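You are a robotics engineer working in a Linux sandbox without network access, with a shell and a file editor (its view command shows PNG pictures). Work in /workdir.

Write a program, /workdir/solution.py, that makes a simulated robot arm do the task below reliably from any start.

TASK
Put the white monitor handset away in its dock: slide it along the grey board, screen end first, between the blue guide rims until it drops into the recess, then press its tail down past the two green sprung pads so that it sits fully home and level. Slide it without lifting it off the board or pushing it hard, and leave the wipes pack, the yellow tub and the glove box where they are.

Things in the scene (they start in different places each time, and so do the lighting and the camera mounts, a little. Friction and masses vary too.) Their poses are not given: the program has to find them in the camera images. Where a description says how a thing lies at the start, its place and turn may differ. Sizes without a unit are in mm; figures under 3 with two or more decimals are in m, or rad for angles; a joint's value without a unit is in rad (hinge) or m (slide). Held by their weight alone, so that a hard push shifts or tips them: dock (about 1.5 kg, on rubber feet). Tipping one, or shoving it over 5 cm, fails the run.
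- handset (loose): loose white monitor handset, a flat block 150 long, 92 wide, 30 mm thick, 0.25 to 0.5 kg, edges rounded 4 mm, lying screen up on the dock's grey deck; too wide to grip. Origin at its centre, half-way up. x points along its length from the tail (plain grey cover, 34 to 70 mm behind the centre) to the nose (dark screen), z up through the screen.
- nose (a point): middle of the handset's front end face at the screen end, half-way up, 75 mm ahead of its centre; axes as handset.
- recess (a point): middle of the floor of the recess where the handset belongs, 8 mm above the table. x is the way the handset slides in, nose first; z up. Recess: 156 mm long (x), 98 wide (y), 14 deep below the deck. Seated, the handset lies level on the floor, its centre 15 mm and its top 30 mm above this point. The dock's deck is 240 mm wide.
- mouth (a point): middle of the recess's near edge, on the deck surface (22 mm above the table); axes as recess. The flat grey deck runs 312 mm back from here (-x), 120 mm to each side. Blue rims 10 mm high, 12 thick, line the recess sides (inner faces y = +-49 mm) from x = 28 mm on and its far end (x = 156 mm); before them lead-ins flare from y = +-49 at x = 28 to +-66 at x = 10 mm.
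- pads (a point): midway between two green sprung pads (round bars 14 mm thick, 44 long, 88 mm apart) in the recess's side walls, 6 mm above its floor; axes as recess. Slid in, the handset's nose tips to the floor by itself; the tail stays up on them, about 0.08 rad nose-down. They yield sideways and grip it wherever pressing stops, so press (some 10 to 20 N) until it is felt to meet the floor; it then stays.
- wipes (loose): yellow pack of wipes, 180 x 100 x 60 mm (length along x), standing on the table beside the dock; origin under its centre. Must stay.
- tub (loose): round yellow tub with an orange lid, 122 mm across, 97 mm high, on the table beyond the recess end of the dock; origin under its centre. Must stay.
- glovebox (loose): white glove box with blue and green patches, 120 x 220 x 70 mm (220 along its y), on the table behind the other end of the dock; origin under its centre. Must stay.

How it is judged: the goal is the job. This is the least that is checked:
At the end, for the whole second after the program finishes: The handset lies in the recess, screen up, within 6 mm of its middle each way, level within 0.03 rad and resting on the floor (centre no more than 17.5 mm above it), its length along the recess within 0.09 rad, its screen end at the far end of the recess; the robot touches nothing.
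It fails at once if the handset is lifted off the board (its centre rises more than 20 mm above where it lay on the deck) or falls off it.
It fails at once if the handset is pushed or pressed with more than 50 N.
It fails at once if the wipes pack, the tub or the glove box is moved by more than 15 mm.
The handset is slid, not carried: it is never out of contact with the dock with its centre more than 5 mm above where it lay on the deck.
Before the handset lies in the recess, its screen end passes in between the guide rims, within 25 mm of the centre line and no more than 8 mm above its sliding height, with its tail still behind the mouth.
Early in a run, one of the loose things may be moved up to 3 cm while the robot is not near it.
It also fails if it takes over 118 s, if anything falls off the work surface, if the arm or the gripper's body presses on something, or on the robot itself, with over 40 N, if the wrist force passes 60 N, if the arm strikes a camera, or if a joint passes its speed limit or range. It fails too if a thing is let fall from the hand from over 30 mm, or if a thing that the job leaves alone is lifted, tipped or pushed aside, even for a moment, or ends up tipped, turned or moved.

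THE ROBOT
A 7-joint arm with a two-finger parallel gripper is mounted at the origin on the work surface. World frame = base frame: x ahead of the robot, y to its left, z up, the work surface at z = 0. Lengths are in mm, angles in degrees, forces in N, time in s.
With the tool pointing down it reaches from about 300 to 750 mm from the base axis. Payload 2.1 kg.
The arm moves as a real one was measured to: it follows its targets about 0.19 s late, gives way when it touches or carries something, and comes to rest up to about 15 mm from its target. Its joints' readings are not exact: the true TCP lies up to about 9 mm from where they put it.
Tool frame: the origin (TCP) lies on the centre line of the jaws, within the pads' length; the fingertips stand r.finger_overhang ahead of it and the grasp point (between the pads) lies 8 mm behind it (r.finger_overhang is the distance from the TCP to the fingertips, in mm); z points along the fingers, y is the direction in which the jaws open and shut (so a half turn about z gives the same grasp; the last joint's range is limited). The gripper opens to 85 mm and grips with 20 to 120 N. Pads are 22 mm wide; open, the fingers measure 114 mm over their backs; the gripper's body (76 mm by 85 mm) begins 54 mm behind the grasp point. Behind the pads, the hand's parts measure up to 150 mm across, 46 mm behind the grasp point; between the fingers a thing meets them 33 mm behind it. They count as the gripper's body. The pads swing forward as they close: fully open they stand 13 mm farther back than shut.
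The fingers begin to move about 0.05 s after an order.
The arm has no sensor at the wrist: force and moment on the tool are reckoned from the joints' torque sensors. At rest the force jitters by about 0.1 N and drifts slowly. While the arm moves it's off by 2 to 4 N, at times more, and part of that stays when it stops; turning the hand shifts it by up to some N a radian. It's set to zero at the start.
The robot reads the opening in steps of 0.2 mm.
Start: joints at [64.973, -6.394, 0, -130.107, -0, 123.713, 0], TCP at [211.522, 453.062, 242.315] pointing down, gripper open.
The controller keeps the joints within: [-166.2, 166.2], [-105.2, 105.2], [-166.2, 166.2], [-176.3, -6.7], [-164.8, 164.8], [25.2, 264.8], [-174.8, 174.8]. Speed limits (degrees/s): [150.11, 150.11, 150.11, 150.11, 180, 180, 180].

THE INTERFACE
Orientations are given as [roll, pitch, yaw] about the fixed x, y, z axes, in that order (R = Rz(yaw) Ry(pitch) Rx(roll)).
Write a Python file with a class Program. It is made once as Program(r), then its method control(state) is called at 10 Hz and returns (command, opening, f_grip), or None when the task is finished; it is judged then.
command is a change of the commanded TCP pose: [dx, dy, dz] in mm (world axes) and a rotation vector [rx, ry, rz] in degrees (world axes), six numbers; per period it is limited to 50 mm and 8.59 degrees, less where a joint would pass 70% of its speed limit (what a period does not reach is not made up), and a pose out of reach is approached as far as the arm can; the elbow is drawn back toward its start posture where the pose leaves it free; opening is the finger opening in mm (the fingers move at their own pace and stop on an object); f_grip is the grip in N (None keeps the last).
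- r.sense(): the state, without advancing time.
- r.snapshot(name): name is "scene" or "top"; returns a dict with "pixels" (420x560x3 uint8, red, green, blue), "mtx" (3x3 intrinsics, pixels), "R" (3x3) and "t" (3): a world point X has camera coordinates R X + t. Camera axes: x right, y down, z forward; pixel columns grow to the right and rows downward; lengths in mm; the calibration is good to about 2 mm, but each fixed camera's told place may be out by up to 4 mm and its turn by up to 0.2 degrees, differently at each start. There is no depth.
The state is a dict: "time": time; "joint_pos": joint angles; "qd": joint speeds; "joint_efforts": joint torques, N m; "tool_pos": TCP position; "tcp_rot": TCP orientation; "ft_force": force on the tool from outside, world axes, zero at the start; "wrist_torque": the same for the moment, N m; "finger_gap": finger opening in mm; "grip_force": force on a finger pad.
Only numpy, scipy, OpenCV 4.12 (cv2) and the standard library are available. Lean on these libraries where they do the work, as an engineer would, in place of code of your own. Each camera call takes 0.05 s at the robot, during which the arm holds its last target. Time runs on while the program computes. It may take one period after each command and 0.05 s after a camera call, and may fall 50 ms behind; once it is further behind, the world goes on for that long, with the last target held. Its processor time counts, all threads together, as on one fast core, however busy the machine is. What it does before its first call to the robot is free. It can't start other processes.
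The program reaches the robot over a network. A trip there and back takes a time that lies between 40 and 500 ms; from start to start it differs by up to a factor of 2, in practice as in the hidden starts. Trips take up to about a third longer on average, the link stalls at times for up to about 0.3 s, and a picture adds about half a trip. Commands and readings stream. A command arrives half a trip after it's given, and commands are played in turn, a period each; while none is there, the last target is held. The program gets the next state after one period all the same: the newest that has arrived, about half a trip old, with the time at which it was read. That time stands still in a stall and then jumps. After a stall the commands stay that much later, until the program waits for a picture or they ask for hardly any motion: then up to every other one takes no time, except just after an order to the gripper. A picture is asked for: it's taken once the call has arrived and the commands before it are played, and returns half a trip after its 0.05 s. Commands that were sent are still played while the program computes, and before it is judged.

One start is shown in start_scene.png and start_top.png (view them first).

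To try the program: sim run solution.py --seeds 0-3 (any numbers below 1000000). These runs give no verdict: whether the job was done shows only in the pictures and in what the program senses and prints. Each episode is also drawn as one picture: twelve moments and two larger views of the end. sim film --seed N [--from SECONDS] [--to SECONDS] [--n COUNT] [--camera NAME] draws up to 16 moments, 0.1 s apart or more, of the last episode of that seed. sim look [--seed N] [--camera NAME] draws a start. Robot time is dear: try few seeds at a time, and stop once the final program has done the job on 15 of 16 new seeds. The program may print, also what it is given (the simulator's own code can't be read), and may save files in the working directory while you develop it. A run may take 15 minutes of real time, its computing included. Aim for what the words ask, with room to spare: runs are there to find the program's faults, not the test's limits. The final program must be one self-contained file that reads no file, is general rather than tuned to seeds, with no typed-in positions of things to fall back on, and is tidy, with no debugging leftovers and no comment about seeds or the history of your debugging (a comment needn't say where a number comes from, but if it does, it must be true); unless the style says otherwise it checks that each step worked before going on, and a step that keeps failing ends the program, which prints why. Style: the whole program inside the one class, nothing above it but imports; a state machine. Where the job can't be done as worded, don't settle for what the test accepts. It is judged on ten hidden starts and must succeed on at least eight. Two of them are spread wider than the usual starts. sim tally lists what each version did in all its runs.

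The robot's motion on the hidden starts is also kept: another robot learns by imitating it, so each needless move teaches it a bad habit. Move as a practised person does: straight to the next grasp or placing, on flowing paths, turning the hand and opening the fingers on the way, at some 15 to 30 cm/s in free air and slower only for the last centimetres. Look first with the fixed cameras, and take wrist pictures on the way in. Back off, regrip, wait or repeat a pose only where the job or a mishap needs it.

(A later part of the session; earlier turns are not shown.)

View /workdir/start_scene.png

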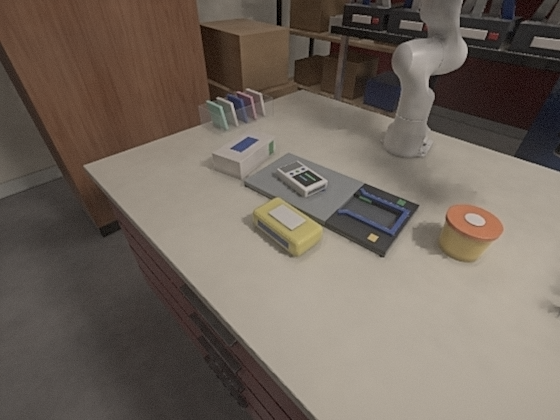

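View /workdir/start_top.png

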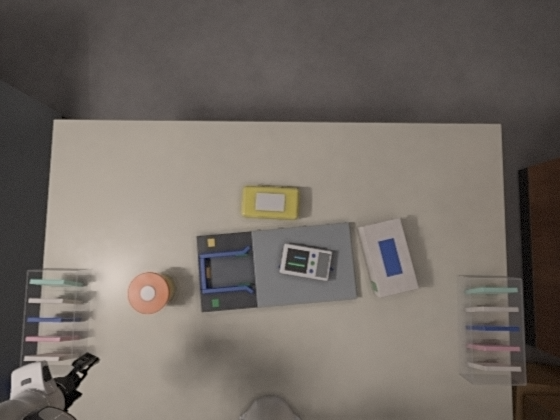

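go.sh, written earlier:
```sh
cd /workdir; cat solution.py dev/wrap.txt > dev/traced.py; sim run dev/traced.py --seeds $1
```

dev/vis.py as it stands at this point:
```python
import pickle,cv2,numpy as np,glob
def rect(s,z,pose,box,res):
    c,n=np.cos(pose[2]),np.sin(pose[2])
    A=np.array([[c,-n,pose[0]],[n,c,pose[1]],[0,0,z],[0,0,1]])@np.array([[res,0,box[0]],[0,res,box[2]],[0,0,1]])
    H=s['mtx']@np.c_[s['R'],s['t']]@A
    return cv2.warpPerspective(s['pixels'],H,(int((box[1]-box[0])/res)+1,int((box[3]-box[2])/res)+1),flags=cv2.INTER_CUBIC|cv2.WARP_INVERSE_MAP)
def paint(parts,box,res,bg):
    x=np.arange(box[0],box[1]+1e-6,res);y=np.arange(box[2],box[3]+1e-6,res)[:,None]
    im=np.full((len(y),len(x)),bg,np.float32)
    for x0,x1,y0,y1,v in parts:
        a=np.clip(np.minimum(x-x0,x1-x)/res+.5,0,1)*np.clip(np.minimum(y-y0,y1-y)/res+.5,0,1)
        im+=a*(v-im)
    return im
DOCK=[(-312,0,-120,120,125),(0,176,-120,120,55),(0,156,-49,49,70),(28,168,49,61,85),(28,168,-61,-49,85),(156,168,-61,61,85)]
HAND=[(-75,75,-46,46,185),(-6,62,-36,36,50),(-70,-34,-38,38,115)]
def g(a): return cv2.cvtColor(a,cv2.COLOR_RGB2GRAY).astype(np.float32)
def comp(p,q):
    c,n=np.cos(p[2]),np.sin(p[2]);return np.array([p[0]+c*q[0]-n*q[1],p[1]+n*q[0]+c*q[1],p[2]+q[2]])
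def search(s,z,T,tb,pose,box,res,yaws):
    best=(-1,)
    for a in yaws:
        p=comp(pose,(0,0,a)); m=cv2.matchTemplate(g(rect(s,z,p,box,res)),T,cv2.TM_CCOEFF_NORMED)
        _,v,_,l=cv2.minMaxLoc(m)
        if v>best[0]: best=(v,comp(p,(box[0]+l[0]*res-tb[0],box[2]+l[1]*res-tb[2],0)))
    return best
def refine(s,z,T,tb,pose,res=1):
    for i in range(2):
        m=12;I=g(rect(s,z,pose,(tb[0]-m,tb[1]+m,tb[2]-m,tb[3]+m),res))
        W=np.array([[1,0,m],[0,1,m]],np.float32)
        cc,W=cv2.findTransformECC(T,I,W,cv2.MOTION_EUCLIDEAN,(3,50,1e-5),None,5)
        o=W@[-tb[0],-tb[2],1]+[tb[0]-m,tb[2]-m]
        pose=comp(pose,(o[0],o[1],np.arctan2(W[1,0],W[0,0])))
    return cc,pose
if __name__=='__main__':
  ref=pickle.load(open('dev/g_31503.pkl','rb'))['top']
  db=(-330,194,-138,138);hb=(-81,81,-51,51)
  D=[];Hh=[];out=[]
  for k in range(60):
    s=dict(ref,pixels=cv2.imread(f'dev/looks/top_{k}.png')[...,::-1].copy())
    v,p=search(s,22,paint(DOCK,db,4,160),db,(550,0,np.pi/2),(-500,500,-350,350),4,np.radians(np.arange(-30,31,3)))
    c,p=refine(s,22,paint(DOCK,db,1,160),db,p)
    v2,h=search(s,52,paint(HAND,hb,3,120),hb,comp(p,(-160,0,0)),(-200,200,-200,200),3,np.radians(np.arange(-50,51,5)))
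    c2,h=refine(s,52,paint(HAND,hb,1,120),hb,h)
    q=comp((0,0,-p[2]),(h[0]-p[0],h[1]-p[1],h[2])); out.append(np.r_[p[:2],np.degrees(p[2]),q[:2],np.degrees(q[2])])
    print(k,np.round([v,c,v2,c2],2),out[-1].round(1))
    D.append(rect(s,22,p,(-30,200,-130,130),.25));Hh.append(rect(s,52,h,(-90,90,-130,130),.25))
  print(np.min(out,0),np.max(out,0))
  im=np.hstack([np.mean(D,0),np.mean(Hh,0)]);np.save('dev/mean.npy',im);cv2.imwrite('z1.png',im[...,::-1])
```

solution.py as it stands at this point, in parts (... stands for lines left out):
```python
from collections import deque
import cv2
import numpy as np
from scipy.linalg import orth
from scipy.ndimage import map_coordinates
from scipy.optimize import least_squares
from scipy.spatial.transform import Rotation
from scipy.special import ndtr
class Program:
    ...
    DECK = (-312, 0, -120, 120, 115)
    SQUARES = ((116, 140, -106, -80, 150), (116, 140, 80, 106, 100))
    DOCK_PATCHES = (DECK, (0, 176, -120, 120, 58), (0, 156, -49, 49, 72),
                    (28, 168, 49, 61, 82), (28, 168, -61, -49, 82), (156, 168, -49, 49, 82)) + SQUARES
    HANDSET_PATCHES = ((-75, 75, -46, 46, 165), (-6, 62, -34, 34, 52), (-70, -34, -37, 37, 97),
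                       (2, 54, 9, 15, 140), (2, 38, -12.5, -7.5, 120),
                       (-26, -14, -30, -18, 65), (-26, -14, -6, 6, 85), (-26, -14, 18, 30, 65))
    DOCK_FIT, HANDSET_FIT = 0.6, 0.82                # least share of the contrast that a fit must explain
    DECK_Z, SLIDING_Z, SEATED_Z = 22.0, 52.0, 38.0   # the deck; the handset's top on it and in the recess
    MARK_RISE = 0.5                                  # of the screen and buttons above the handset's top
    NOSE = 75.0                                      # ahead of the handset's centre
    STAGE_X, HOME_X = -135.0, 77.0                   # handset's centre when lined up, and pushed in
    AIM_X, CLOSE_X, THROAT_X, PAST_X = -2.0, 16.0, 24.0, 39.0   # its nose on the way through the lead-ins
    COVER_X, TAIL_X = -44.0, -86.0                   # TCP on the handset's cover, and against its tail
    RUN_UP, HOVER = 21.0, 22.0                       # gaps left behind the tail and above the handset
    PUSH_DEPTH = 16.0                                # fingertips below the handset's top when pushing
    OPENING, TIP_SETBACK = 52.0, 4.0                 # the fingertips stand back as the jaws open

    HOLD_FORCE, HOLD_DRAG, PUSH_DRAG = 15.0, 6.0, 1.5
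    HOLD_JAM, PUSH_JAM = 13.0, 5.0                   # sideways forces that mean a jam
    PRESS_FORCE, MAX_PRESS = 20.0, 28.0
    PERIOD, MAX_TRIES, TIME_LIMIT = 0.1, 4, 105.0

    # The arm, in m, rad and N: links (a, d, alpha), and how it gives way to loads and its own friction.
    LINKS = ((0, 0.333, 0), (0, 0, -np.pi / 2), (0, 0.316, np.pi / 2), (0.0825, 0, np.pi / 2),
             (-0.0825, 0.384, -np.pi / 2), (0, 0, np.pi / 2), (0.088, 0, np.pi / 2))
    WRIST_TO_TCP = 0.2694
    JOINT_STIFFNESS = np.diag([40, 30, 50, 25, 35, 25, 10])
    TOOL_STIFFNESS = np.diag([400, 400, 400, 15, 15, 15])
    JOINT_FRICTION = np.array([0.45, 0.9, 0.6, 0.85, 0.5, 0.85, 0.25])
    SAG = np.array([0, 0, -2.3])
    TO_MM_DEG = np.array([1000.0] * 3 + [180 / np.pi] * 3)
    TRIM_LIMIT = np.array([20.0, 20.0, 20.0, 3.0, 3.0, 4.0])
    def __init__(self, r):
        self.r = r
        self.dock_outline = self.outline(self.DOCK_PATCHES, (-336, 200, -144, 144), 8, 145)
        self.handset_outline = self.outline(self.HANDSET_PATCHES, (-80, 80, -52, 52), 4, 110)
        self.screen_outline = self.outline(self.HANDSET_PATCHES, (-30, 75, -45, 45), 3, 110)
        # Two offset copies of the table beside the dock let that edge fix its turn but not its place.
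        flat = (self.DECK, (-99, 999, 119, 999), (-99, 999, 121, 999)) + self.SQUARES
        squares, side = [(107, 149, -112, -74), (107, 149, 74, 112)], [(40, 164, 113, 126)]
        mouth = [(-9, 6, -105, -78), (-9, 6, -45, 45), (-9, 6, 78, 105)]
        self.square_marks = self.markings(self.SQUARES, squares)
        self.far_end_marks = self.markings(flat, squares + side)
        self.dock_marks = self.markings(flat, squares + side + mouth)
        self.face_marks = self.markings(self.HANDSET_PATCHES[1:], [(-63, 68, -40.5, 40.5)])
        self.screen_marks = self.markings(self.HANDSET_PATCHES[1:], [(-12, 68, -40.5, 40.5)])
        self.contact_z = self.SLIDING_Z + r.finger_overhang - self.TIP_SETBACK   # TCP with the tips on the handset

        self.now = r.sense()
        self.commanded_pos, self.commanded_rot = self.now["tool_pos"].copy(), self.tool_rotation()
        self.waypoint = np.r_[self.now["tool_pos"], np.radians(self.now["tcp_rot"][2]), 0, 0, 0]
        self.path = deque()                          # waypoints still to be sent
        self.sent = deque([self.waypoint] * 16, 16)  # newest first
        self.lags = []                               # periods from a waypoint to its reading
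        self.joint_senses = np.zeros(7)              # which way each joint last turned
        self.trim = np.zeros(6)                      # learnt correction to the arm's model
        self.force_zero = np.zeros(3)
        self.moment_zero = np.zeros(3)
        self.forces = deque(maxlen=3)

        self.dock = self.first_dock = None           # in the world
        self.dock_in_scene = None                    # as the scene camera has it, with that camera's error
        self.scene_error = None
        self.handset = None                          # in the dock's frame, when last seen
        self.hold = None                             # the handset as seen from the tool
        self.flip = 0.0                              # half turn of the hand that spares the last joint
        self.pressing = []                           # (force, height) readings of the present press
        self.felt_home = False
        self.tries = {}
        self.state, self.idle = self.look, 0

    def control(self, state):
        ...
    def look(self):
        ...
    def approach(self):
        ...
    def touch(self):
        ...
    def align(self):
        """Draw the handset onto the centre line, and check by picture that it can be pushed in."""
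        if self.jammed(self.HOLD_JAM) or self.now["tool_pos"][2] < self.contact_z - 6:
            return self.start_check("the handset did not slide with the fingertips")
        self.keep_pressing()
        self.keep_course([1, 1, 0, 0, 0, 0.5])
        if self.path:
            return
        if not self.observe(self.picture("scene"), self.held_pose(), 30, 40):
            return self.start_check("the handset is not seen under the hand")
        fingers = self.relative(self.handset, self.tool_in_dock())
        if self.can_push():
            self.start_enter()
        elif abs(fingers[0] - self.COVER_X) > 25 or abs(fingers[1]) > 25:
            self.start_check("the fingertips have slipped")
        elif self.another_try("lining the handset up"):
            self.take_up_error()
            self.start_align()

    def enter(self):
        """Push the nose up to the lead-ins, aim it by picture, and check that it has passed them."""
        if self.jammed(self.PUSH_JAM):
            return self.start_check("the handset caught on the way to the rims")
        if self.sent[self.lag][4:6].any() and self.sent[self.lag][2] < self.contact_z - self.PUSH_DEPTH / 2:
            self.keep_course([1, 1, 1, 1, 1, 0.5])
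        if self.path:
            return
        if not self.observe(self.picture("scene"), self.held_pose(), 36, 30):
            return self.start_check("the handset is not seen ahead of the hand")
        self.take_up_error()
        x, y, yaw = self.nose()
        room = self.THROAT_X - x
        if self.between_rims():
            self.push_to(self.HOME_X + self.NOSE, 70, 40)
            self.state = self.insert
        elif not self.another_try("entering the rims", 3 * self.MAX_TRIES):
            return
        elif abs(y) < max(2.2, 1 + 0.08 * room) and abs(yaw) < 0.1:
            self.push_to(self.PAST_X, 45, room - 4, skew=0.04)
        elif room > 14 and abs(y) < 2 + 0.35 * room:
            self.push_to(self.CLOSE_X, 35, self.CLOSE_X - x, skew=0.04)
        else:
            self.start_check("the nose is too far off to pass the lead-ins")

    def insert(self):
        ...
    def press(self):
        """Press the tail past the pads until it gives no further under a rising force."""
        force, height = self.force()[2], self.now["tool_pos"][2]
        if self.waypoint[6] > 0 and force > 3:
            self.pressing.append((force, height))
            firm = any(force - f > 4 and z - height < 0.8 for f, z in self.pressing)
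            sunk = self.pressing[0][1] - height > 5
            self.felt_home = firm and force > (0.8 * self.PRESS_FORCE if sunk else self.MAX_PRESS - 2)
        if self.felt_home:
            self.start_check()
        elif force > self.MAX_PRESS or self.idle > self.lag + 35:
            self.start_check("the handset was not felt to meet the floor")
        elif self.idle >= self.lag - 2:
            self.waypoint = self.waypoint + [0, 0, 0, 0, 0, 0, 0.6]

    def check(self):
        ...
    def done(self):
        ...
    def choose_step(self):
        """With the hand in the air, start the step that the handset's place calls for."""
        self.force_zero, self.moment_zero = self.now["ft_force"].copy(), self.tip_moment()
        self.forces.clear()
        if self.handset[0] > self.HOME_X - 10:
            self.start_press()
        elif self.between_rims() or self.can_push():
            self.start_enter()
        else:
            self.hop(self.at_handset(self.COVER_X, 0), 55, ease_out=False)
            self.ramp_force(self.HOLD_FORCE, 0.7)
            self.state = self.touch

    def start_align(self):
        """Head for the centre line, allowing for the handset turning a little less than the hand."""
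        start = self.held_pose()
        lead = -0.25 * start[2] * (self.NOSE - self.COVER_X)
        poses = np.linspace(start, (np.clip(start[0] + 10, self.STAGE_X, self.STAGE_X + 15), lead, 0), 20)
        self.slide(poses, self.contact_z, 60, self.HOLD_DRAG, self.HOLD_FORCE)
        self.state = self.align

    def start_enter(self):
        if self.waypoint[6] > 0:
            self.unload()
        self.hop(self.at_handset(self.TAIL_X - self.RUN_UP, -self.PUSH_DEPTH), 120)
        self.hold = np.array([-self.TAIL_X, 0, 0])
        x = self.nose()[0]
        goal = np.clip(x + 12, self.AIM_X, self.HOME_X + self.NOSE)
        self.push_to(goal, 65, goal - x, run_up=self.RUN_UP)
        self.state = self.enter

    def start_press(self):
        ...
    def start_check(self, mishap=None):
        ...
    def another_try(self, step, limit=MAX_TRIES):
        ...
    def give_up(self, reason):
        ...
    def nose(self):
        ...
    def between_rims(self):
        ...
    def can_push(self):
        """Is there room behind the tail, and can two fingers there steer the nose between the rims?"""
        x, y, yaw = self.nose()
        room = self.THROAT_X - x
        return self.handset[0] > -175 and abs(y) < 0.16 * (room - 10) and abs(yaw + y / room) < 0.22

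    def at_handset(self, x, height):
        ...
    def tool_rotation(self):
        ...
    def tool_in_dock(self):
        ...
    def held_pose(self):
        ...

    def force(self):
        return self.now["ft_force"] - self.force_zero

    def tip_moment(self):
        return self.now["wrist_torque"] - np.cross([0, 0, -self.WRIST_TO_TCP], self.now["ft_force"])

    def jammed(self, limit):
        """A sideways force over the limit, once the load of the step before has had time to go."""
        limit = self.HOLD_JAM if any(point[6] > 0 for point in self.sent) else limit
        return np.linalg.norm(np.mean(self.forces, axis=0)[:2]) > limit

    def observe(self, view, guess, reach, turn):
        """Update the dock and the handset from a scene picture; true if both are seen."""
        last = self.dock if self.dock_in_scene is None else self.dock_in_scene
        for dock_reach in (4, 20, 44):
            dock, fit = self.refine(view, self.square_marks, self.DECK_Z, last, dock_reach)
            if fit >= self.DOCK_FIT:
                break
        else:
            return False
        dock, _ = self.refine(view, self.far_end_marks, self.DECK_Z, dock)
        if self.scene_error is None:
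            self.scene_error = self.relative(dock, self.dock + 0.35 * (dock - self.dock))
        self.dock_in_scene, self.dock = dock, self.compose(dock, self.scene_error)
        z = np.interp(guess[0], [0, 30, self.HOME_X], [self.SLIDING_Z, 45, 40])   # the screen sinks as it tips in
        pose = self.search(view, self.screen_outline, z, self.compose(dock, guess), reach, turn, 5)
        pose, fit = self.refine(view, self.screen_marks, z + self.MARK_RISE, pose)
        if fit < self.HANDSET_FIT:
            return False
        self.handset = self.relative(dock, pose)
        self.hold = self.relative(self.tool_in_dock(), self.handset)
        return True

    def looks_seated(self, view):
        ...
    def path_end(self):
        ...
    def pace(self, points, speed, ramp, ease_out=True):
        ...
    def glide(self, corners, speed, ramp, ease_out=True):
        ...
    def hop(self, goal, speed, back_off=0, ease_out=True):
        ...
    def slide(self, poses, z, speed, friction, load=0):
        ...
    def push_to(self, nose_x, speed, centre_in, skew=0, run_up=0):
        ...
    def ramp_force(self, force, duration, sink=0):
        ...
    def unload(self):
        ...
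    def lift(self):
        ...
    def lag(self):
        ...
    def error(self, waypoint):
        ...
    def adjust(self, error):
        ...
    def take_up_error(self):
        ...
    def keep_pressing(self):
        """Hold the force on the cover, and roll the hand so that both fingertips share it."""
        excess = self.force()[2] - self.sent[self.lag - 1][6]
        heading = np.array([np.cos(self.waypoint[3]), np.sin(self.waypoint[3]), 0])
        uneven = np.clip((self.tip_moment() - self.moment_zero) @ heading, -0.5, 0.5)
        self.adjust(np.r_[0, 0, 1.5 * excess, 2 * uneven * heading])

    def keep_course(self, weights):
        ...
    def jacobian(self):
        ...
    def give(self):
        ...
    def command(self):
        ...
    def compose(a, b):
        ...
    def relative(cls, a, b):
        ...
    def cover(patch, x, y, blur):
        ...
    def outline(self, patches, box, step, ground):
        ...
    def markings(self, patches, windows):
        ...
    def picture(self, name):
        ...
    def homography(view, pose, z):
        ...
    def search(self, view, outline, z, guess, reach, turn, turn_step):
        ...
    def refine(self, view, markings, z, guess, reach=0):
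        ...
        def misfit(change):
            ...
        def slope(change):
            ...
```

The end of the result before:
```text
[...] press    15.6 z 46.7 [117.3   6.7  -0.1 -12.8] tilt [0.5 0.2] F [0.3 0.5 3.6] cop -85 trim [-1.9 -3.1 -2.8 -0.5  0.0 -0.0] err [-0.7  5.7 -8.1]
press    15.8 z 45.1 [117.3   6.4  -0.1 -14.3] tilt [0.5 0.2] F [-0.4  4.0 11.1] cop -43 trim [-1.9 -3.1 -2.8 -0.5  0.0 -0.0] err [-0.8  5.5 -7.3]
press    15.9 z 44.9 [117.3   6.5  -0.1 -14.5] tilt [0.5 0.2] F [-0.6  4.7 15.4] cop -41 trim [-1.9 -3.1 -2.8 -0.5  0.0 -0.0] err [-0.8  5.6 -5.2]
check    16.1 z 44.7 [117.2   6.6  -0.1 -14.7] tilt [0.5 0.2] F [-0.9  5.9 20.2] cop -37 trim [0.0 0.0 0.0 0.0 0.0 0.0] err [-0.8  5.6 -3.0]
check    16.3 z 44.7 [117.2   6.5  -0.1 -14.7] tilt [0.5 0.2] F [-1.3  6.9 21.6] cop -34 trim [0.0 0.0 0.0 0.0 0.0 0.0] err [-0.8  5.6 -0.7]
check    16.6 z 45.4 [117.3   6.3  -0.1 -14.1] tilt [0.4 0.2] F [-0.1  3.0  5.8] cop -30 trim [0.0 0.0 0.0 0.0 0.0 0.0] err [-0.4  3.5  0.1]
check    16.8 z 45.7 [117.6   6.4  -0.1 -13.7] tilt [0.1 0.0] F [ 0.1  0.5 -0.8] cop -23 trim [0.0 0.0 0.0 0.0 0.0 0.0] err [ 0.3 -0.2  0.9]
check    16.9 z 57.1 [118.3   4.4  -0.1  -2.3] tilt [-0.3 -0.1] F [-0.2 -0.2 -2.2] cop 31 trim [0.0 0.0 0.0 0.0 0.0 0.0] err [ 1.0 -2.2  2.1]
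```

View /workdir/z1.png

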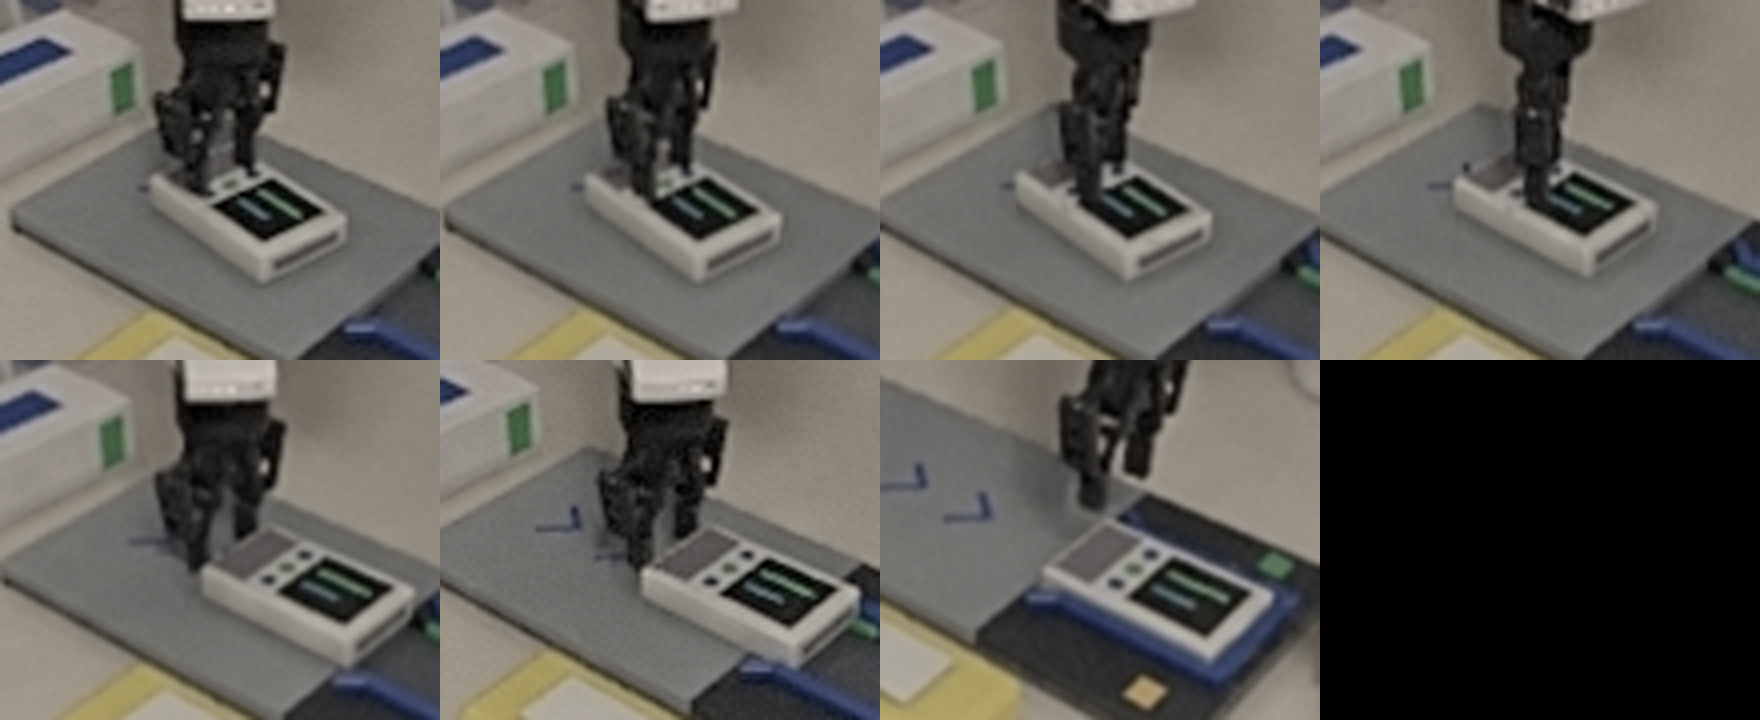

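```bash
cd /workdir/dev; python3 - <<'E'
s=open('../solution.py').read()
def rep(a,b):
    global s
    assert s.count(a)==1,(s.count(a),a)
    s=s.replace(a,b)
def between(a,b,new):
    global s
    i=s.index(a);j=s.index(b,i);s=s[:i]+new+s[j:]
between("    HOLD_FORCE, HOLD_DRAG","    PERIOD,","""    HOLD_FORCE, HOLD_DRAG, PUSH_DRAG = 15.0, 5.0, 1.0   # load on the cover; the handset's friction with and without
    HOLD_JAM, BUMP, PUSH_JAM = 14.0, 8.0, 4.0        # forces that mean a jam, or a knock on the way
    PRESS_FORCE, MAX_PRESS = 20.0, 28.0
""")
between("    def start_align(self)","    def start_enter(self)",'''    def start_align(self, turn=True):
        """Draw the handset toward the centre line. It may turn less than the hand does."""
        start = self.held_pose()
        x = np.clip(start[0] + 10, self.STAGE_X, self.STAGE_X + 15)
        if turn:
            goal = (x, -0.25 * start[2] * (self.NOSE - self.COVER_X), 0)
        else:                                        # point the nose at the rims and let the push straighten it
            goal = (x, -start[2] * (self.NOSE + 0.35 * (self.THROAT_X - self.NOSE - x)), start[2])
        self.slide(np.linspace(start, goal, 20), self.contact_z, 60, self.HOLD_DRAG, self.HOLD_FORCE)
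        self.state = self.align

''')
rep("""            self.take_up_error()
            self.start_align()""","""            self.take_up_error()
            self.start_align(turn=abs(self.handset[2]) > 0.3)""")
rep("abs(yaw + y / room) < 0.22","abs(yaw + y / room) < 0.25")
rep("2 * uneven * heading","3 * uneven * heading")
rep("""        self.force_zero, self.moment_zero = self.now["ft_force"].copy(), self.tip_moment()
        self.forces.clear()
""","""        self.zero_force()
""")
between("    def jammed(","    def observe(",'''    def zero_force(self):
        self.force_zero, self.moment_zero = self.now["ft_force"].copy(), self.tip_moment()
        self.forces.extend([np.zeros(3)] * self.forces.maxlen)

    def jammed(self, limit):
        return np.linalg.norm(np.mean(self.forces, axis=0)[:2]) > limit

    def bumped(self):
        """Any large force, once the load on the cover has had time to go."""
        return np.linalg.norm(np.mean(self.forces, axis=0)) > self.BUMP and not any(point[6] for point in self.sent)

''')
rep("""        if self.jammed(self.PUSH_JAM):
            return self.start_check("the handset caught on the way to the rims")""","""        if self.bumped() or (self.aimed and self.jammed(self.PUSH_JAM)):
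            return self.start_check("something caught on the way to the rims")""")
rep("""        self.take_up_error()
        x, y, yaw""","""        self.take_up_error()
        self.zero_force()
        self.aimed = True
        x, y, yaw""")
rep("self.hold = np.array([-self.TAIL_X, 0, 0])","self.hold, self.aimed = np.array([-self.TAIL_X, 0, 0]), False")
rep("        self.pressing = []    ","        self.aimed = False                           # seen with the fingers against its tail\n        self.pressing = []    ")
rep("else self.MAX_PRESS - 2)","else self.MAX_PRESS - 4)")
open('../solution.py','w').write(s)
E
cd ..; cat solution.py dev/wrap.txt > dev/snag.py; cat >> dev/snag.py <<'E'
    def push_to(s,nose_x,*a,**k):
        if nose_x==s.PAST_X and not hasattr(s,'_x'):
            s._x=1; s.handset=s.handset+[0,6,0]; s.hold=s.relative(s.tool_in_dock(),s.handset); print('  INJECTED 6 mm error')
        return _P.push_to(s,nose_x,*a,**k)
E
sed 's/> 155:/> 0:/' solution.py | cat - dev/wrap.txt > dev/flip.py
sim run dev/snag.py --seeds 3;  sim run dev/flip.py --seeds 49
```

```text
seed 3: ran (33.83 s, 0.06 s of it while the program computed)
  peaks (forces smoothed over 0.04 s; joint_speed as a share of its limit): {'wrist_N': 21.56, 'joint_speed': 0.37}
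  printed:
      t=0.3 look handset [-188.3   -0.6] -14.1 0.99 | dock [468.6 -24.3] 92.3 0.88 0 nose [-115.6  -18.9] 
      t=4.3 approach handset [-189.    -3.6] -13.7 0.95 | dock [467.2 -20.2] 91.9 0.92 0.89 nose [-116.1  -21.4] 
      t=7.5 align handset [-143.    -5.1] -11.2 0.95 | dock [467.4 -20.3] 91.9 0.92 0.89 nose [-69.4 -19.7] expected [-132.4    2.1] -0.6
      t=8.8 align handset [-138.4   14.8] -14.9 0.94 | dock [467.3 -20.3] 92.0 0.92 0.89 nose [-66.   -4.5] expected [-136.9   19.7] -11.2
      t=10.1 align handset [-131.8   25.4] -15.0 0.94 | dock [467.3 -20.3] 91.9 0.92 0.89 nose [-59.4   6. ] expected [-130.5   24.9] -15.1
      t=14.0 enter handset [-73.7   2.4] -1.0 0.95 | dock [467.3 -20.3] 91.9 0.92 0.89 nose [1.3 1.1] expected [-75.7  -2.5] -0.2
      INJECTED 6 mm error
    Lifting the hand: something caught on the way to the rims
      t=16.7 check handset [-49.   -2.5] -0.7 0.95 | dock [467.4 -20.3] 92.0 0.92 0.89 nose [26.  -3.3] expected [-52.3   0.6] -1.3
      t=21.3 align handset [-118.1   -4.5] 0.1 0.94 | dock [467.4 -20.3] 91.9 0.92 0.89 nose [-43.1  -4.4] expected [-120.7   -3. ] -0.4
      t=24.6 enter handset [-72.    0.1] -0.3 0.94 | dock [467.3 -20.3] 91.9 0.92 0.9 nose [ 3.  -0.3] expected [-74.3   0.1] -0.0
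      t=26.3 enter handset [-37.2   1.1] -0.2 0.95 | dock [467.3 -20.3] 91.9 0.92 0.9 nose [37.8  0.9] expected [-36.7   0.7] -0.3
      pressed z=-14.0 F=[-3.8  1.4 16.2] lag=6
      t=32.4 check handset [78.2 -1.5] -0.4 0.96 | dock [467.6 -20.3] 92.0 0.92 0.9 nose [153.2  -2. ] expected [116.    2.3] -0.5
      t=32.4 check handset [77.1  0.8] -0.1 0.96 | dock [467.6 -20.3] 92.0 0.92 0.9 nose [152.1   0.7] expected [78.2 -1.5] -0.4
    The handset is home and level.
      log /workdir/dev/logs/9.pkl
seed 3 drawn, picture: /workdir/pics/film_14_3.png
1 run
seed 49: ran (21.22 s, 0.11 s of it while the program computed)
  peaks (forces smoothed over 0.04 s; joint_speed as a share of its limit): {'wrist_N': 22.61, 'joint_speed': 0.24}
  printed:
      t=0.3 look handset [-154.4  -29.7] 19.4 0.99 | dock [552.6 139.3] 93.1 0.88 0 nose [-83.7  -4.7] 
      t=4.1 approach handset [-155.8  -33. ] 19.7 0.94 | dock [548.8 141.8] 93.1 0.9 0.84 nose [-85.2  -7.7] 
      t=7.3 align handset [-139.3  -15.9] 2.9 0.96 | dock [548.9 141.8] 93.1 0.91 0.85 nose [-64.4 -12.1] expected [-138.3  -17.6] 0.3
      t=11.0 enter handset [-74.3   3. ] -0.0 0.96 | dock [549.  141.7] 93.1 0.9 0.84 nose [0.7 3. ] expected [-76.    1.3] 0.0
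      t=12.3 enter handset [-58.8   1.7] 0.1 0.96 | dock [548.9 141.8] 93.1 0.91 0.85 nose [16.2  1.9] expected [-59.5  -0.9] 0.1
      t=13.7 enter handset [-35.4  -0.6] -0.2 0.96 | dock [548.9 141.8] 93.1 0.9 0.84 nose [39.6 -0.8] expected [-36.3  -0.2] 0.1
      pressed z=-14.1 F=[-5.8 -0.1 16.5] lag=6
      t=19.8 check handset [78.  -1.7] -0.0 0.96 | dock [548.9 141.8] 93.1 0.91 0.84 nose [153.   -1.7] expected [119.9   8. ] -0.1
      t=19.8 check handset [77.5  0.2] 0.2 0.94 | dock [548.9 141.8] 93.1 0.91 0.84 nose [152.5   0.4] expected [78.  -1.7] -0.0
    The handset is home and level.
      log /workdir/dev/logs/10.pkl
seed 49 drawn, picture: /workdir/pics/film_15_49.png
1 run
```

```bash
cd /workdir/dev; python3 - <<'E'
s=open('../solution.py').read()
def rep(a,b):
    global s
    assert s.count(a)==1,(s.count(a),a)
    s=s.replace(a,b)
rep("""            goal = (x, -start[2] * (self.NOSE + 0.35 * (self.THROAT_X - self.NOSE - x)), start[2])
""","""            y = -start[2] * (self.NOSE + 0.35 * (self.THROAT_X - self.NOSE - x))
            goal = (x, y + 0.25 * (y - start[1]), start[2])   # the nose trails a tail that is drawn sideways
""")
rep("abs(y) < 0.16 * (room - 10)","abs(y) < 0.19 * (room - 10)")
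open('../solution.py','w').write(s)
E
cat > t5.py <<'E'
import sys;sys.path.insert(0,'..')
from solution import *
import pickle
log,pics=pickle.load(open('logs/1.pkl','rb'));ref=pickle.load(open('g_31503.pkl','rb'))['top']
class R:
    finger_overhang=11
    sense=staticmethod(lambda:log[0]['st'])
    snapshot=staticmethod(lambda n:d)
class P(Program):
    def refine(s,*a):
        o=Program.refine(s,*a);fits.append(o[1]);return o
fits=[];n=0
for k in range(60):
    d=dict(ref,pixels=cv2.imread(f'looks/top_{k}.png')[...,::-1].copy());b=P(R);b.look()
    if b.dock is None: print('miss',k,fits[-2:])
    else: n+=b.can_push()
f=np.array(fits).reshape(-1,2);print(np.sort(f,0)[:5],n)
E
OMP_NUM_THREADS=1 python3 t5.py; sh go.sh 100-105 | cut -c1-150
```

```text
[[0.60344715 0.96175078]
 [0.60350401 0.96239837]
 [0.87062813 0.96296272]
 [0.88369168 0.96440978]
 [0.88474781 0.96544613]] 17
seed 100: ran (19.5 s, 0.05 s of it while the program computed)
  peaks (forces smoothed over 0.04 s; joint_speed as a share of its limit): {'wrist_N': 20.73, 'joint_speed': 0.38}
  printed:
      t=0.2 look handset [-134.7   12.4] 15.6 0.99 | dock [544.4   1.3] 80.4 0.9 0 nose [-62.5  32.5] 
      t=3.8 approach handset [-138.2    8. ] 16.5 0.89 | dock [539.4   8.4] 79.4 0.9 0.84 nose [-66.3  29.3] 
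      t=6.5 align handset [-137.8    6.5] 18.1 0.91 | dock [539.4   8.4] 79.4 0.89 0.84 nose [-66.5  29.7] expected [-124.7   -7.5] -0.0
      t=7.9 align handset [-137.2    6.6] 17.9 0.76 | dock [539.4   8.4] 79.4 0.9 0.85 nose [-65.8  29.6] expected [-124.8   -9.1] -0.1
    Lifting the hand: the handset is not seen under the hand
      t=9.1 check handset [-137.6    6.2] 18.4 0.9 | dock [539.3   8.4] 79.4 0.9 0.84 nose [-66.4  29.8] expected [-122.5  -11.1] 0.0
      t=13.6 align handset [-130.3   -0.5] 9.8 0.92 | dock [539.4   8.4] 79.4 0.9 0.85 nose [-56.4  12.2] expected [-123.4   -8.8] 0.3
      t=14.7 align handset [-130.8  -13.1] 17.9 0.92 | dock [539.3   8.4] 79.4 0.9 0.85 nose [-59.4   9.9] expected [-124.8  -22.5] 9.3
      t=16.1 align handset [-128.8  -13.3] 15.8 0.91 | dock [539.3   8.5] 79.4 0.9 0.85 nose [-56.7   7.2] expected [-128.9  -15.5] 1.9
      t=17.1 align handset [-122.8  -18.6] 19.9 0.88 | dock [539.4   8.4] 79.4 0.9 0.85 nose [-52.3   6.9] expected [-117.9  -26.9] 15.6
    Stopping: lining the handset up keeps failing
      log /workdir/dev/logs/12.pkl
seed 101: ran (7.1 s)
  peaks (forces smoothed over 0.04 s; joint_speed as a share of its limit): {'wrist_N': 1.15, 'joint_speed': 0.41}
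  printed:
      t=0.2 look handset [-174.9   32.5] -5.8 0.98 | dock [461.  -27.7] 92.4 0.94 0 nose [-100.3   24.9] 
      t=4.0 approach handset [-175.3   31. ] -5.3 0.81 | dock [461.7 -25.5] 92.4 0.9 0.8 nose [-100.7   24.1] 
      t=4.5 approach handset [-175.2   30.7] -5.4 0.8 | dock [461.6 -25.5] 92.3 0.9 0.8 nose [-100.6   23.6] 
      t=4.9 approach handset [-175.2   30.8] -5.4 0.81 | dock [461.6 -25.5] 92.4 0.9 0.8 nose [-100.6   23.7] 
      t=5.3 approach handset [-175.1   31.1] -5.6 0.8 | dock [461.8 -25.5] 92.4 0.9 0.8 nose [-100.5   23.8] 
      t=5.7 approach handset [-175.1   30.9] -5.4 0.8 | dock [461.7 -25.6] 92.4 0.9 0.8 nose [-100.5   23.9] 
    Stopping: seeing the handset from the side keeps failing
      log /workdir/dev/logs/11.pkl
seed 102: ran (26.51 s, 0.08 s of it while the program computed)
  peaks (forces smoothed over 0.04 s; joint_speed as a share of its limit): {'wrist_N': 20.75, 'joint_speed': 0.35}
  printed:
      t=0.2 look handset [-151.9    1.7] 2.2 0.98 | dock [556.4 -54.8] 85.9 0.89 0 nose [-77.    4.6] 
      t=4.3 approach handset [-151.5   -1.9] 2.7 0.94 | dock [549.4 -57.2] 85.5 0.92 0.91 nose [-76.6   1.6] 
      t=7.2 enter handset [-68.4   5.5] 0.3 0.95 | dock [549.3 -57.2] 85.5 0.92 0.91 nose [6.6 5.9] expected [-75.1   1. ] 0.1
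      t=8.3 enter handset [-55.4   2.6] 1.1 0.95 | dock [549.4 -57.2] 85.5 0.92 0.91 nose [19.6  4. ] expected [-56.9  -1.4] 0.4
    Lifting the hand: the nose is too far off to pass the lead-ins
      t=9.5 check handset [-53.2   2. ] 1.1 0.94 | dock [549.5 -57.1] 85.6 0.92 0.91 nose [21.8  3.4] expected [-53.5   0.1] 1.1
      t=14.4 align handset [-114.8   -2.1] 5.4 0.92 | dock [549.3 -57.2] 85.5 0.92 0.91 nose [-40.2   4.9] expected [-122.5   -3.7] -0.5
      t=17.4 enter handset [-70.7   1.1] 0.4 0.95 | dock [549.4 -57.2] 85.5 0.92 0.91 nose [4.3 1.7] expected [-75.4  -0.4] -0.2
      t=19.0 enter handset [-33.8   0.5] 0.3 0.95 | dock [549.3 -57.1] 85.5 0.91 0.91 nose [41.2  0.9] expected [-36.5  -0.3] 0.7
      pressed z=-14.1 F=[-5.2  0.5 18.5] lag=5
      t=25.0 check handset [78.1 -1. ] -0.1 0.97 | dock [549.8 -57.2] 85.5 0.95 0.92 nose [153.1  -1.1] expected [121.3   5.9] 0.0
      t=25.0 check handset [76.8  0.8] 0.3 0.97 | dock [549.8 -57.2] 85.5 0.95 0.92 nose [151.8   1.2] expected [78.1 -1. ] -0.1
    The handset is home and level.
      log /workdir/dev/logs/13.pkl
seed 103: ran (30.49 s, 0.07 s of it while the program computed)
  peaks (forces smoothed over 0.04 s; joint_speed as a share of its limit): {'wrist_N': 20.05, 'joint_speed': 0.32}
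  printed:
      t=0.3 look handset [-142.2  -25.7] 6.3 0.99 | dock [607.5  -2.2] 98.5 0.92 0 nose [-67.7 -17.5] 
      t=4.3 approach handset [-143.3  -26.4] 6.2 0.95 | dock [606.1 -11.4] 98.3 0.92 0.88 nose [-68.8 -18.3] 
      t=7.0 align handset [-138.8  -12.4] -0.8 0.95 | dock [606.1 -11.4] 98.3 0.92 0.89 nose [-63.8 -13.4] expected [-136.1   -9.4] -0.4
      t=10.6 enter handset [-66.8   5.8] -0.5 0.95 | dock [606.  -11.4] 98.3 0.92 0.88 nose [8.2 5.1] expected [-75.1   0.7] 0.1
      t=11.8 enter handset [-58.    4.4] 0.5 0.95 | dock [606.  -11.4] 98.3 0.92 0.89 nose [17.   5.1] expected [-59.7   1.3] -0.4
    Lifting the hand: the nose is too far off to pass the lead-ins
      t=13.2 check handset [-56.2   3.9] 0.6 0.95 | dock [606.1 -11.4] 98.3 0.92 0.88 nose [18.8  4.7] expected [-56.6   2.2] 0.5
      t=17.8 align handset [-119.4   -0.4] 3.8 0.95 | dock [606.1 -11.3] 98.3 0.92 0.88 nose [-44.5   4.5] expected [-123.7   -1.8] -0.4
      t=21.2 enter handset [-67.2  -1.2] -0.4 0.95 | dock [606.  -11.4] 98.3 0.92 0.89 nose [ 7.8 -1.7] expected [-75.   -1.9] -0.0
      t=22.7 enter handset [-33.2   0.3] -0.0 0.95 | dock [606.1 -11.4] 98.3 0.92 0.88 nose [41.8  0.3] expected [-34.1   0.3] -0.3
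      pressed z=-14.3 F=[-4.7  1.7 18.3] lag=5
      t=29.0 check handset [77.5 -1.2] -0.3 0.96 | dock [606.1 -11.3] 98.3 0.92 0.89 nose [152.5  -1.5] expected [117.4   4.4] -0.2
      t=29.0 check handset [76.5  0.5] 0.3 0.96 | dock [606.1 -11.3] 98.3 0.92 0.89 nose [151.5   1. ] expected [77.5 -1.2] -0.3
    The handset is home and level.
      log /workdir/dev/logs/15.pkl
seed 104: ran (17.47 s)
  peaks (forces smoothed over 0.04 s; joint_speed as a share of its limit): {'wrist_N': 20.95, 'joint_speed': 0.32}
  printed:
      t=0.3 look handset [-169.7   21.2] -3.9 0.99 | dock [613.  -47.1] 82.0 0.94 0 nose [-94.9  16.1] 
      t=4.3 approach handset [-171.1   19.8] -3.4 0.93 | dock [616.1 -45.5] 81.5 0.93 0.84 nose [-96.2  15.4] 
      t=7.5 enter handset [-68.8   5.7] -0.3 0.9 | dock [616.1 -45.5] 81.5 0.93 0.83 nose [6.2 5.3] expected [-73.6   1.1] 0.1
      t=8.7 enter handset [-55.4   1.9] 0.2 0.91 | dock [616.3 -45.6] 81.6 0.92 0.82 nose [19.6  2.1] expected [-58.   -0.8] -0.1
      t=9.9 enter handset [-40.9  -1.2] -0.5 0.92 | dock [616.2 -45.5] 81.6 0.93 0.82 nose [34.1 -1.8] expected [-39.1  -0.7] -0.0
      pressed z=-14.3 F=[-5.9  2.8 18.1] lag=5
      t=16.1 check handset [80.9 -1.2] 0.4 0.94 | dock [615.3 -45.7] 81.2 0.89 0.79 nose [155.9  -0.7] expected [121.4  10.4] 0.0
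      t=16.1 check handset [79.4  0.4] 0.4 0.94 | dock [615.3 -45.7] 81.2 0.89 0.79 nose [154.4   1. ] expected [80.9 -1.2] 0.4
    The handset is home and level.
      log /workdir/dev/logs/14.pkl
seed 105: ran (28.24 s, 0.28 s of it while the program computed)
  peaks (forces smoothed over 0.04 s; joint_speed as a share of its limit): {'wrist_N': 20.66, 'joint_speed': 0.3}
  printed:
      t=0.3 look handset [-169.4  -16.2] 1.1 0.99 | dock [629.4  60. ] 90.5 0.86 0 nose [-94.5 -14.7] 
      t=4.4 approach handset [-173.4  -20.5] 1.7 0.95 | dock [614.5  51.5] 90.2 0.85 0.78 nose [-98.4 -18.3] 
      t=7.8 enter handset [-72.2   3.3] 0.0 0.94 | dock [614.6  51.5] 90.2 0.86 0.78 nose [2.8 3.3] expected [-75.6   1.3] 0.0
      t=9.0 enter handset [-56.1   2.8] 0.2 0.95 | dock [614.7  51.5] 90.2 0.86 0.79 nose [18.9  3. ] expected [-58.9   0.7] 0.2
    Lifting the hand: the nose is too far off to pass the lead-ins
      t=10.4 check handset [-53.7   2.3] 0.2 0.94 | dock [614.9  51.5] 90.2 0.86 0.79 nose [21.3  2.6] expected [-54.    0.8] 0.2
      t=15.3 align handset [-114.8   -1.4] 4.9 0.95 | dock [615.   51.5] 90.2 0.87 0.8 nose [-40.1   5. ] expected [-121.2   -2.8] -0.5
      t=18.5 enter handset [-71.6   1.6] 0.2 0.95 | dock [614.8  51.5] 90.2 0.86 0.79 nose [3.4 1.9] expected [-75.5  -0.8] -0.1
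      t=20.2 enter handset [-32.2   1.7] 0.0 0.97 | dock [615.1  51.7] 90.3 0.89 0.83 nose [42.8  1.7] expected [-34.8   0.6] 0.4
      pressed z=-14.0 F=[-4.5 -0.3 18.5] lag=6
      t=26.8 check handset [77.3 -1.2] -0.2 0.95 | dock [614.6  51.6] 90.1 0.85 0.78 nose [152.3  -1.4] expected [117.8   6.6] 0.2
      t=26.8 check handset [76.3  0.4] 0.3 0.94 | dock [614.6  51.6] 90.1 0.85 0.78 nose [151.3   0.7] expected [77.3 -1.2] -0.2
    The handset is home and level.
      log /workdir/dev/logs/16.pkl
seed 100 drawn, picture: /workdir/pics/film_21_100.png
seed 101 drawn, picture: /workdir/pics/film_21_101.png
seed 102 drawn, picture: /workdir/pics/film_21_102.png
seed 103 drawn, picture: /workdir/pics/film_21_103.png
seed 104 drawn, picture: /workdir/pics/film_21_104.png
seed 105 drawn, picture: /workdir/pics/film_21_105.png
6 run
```

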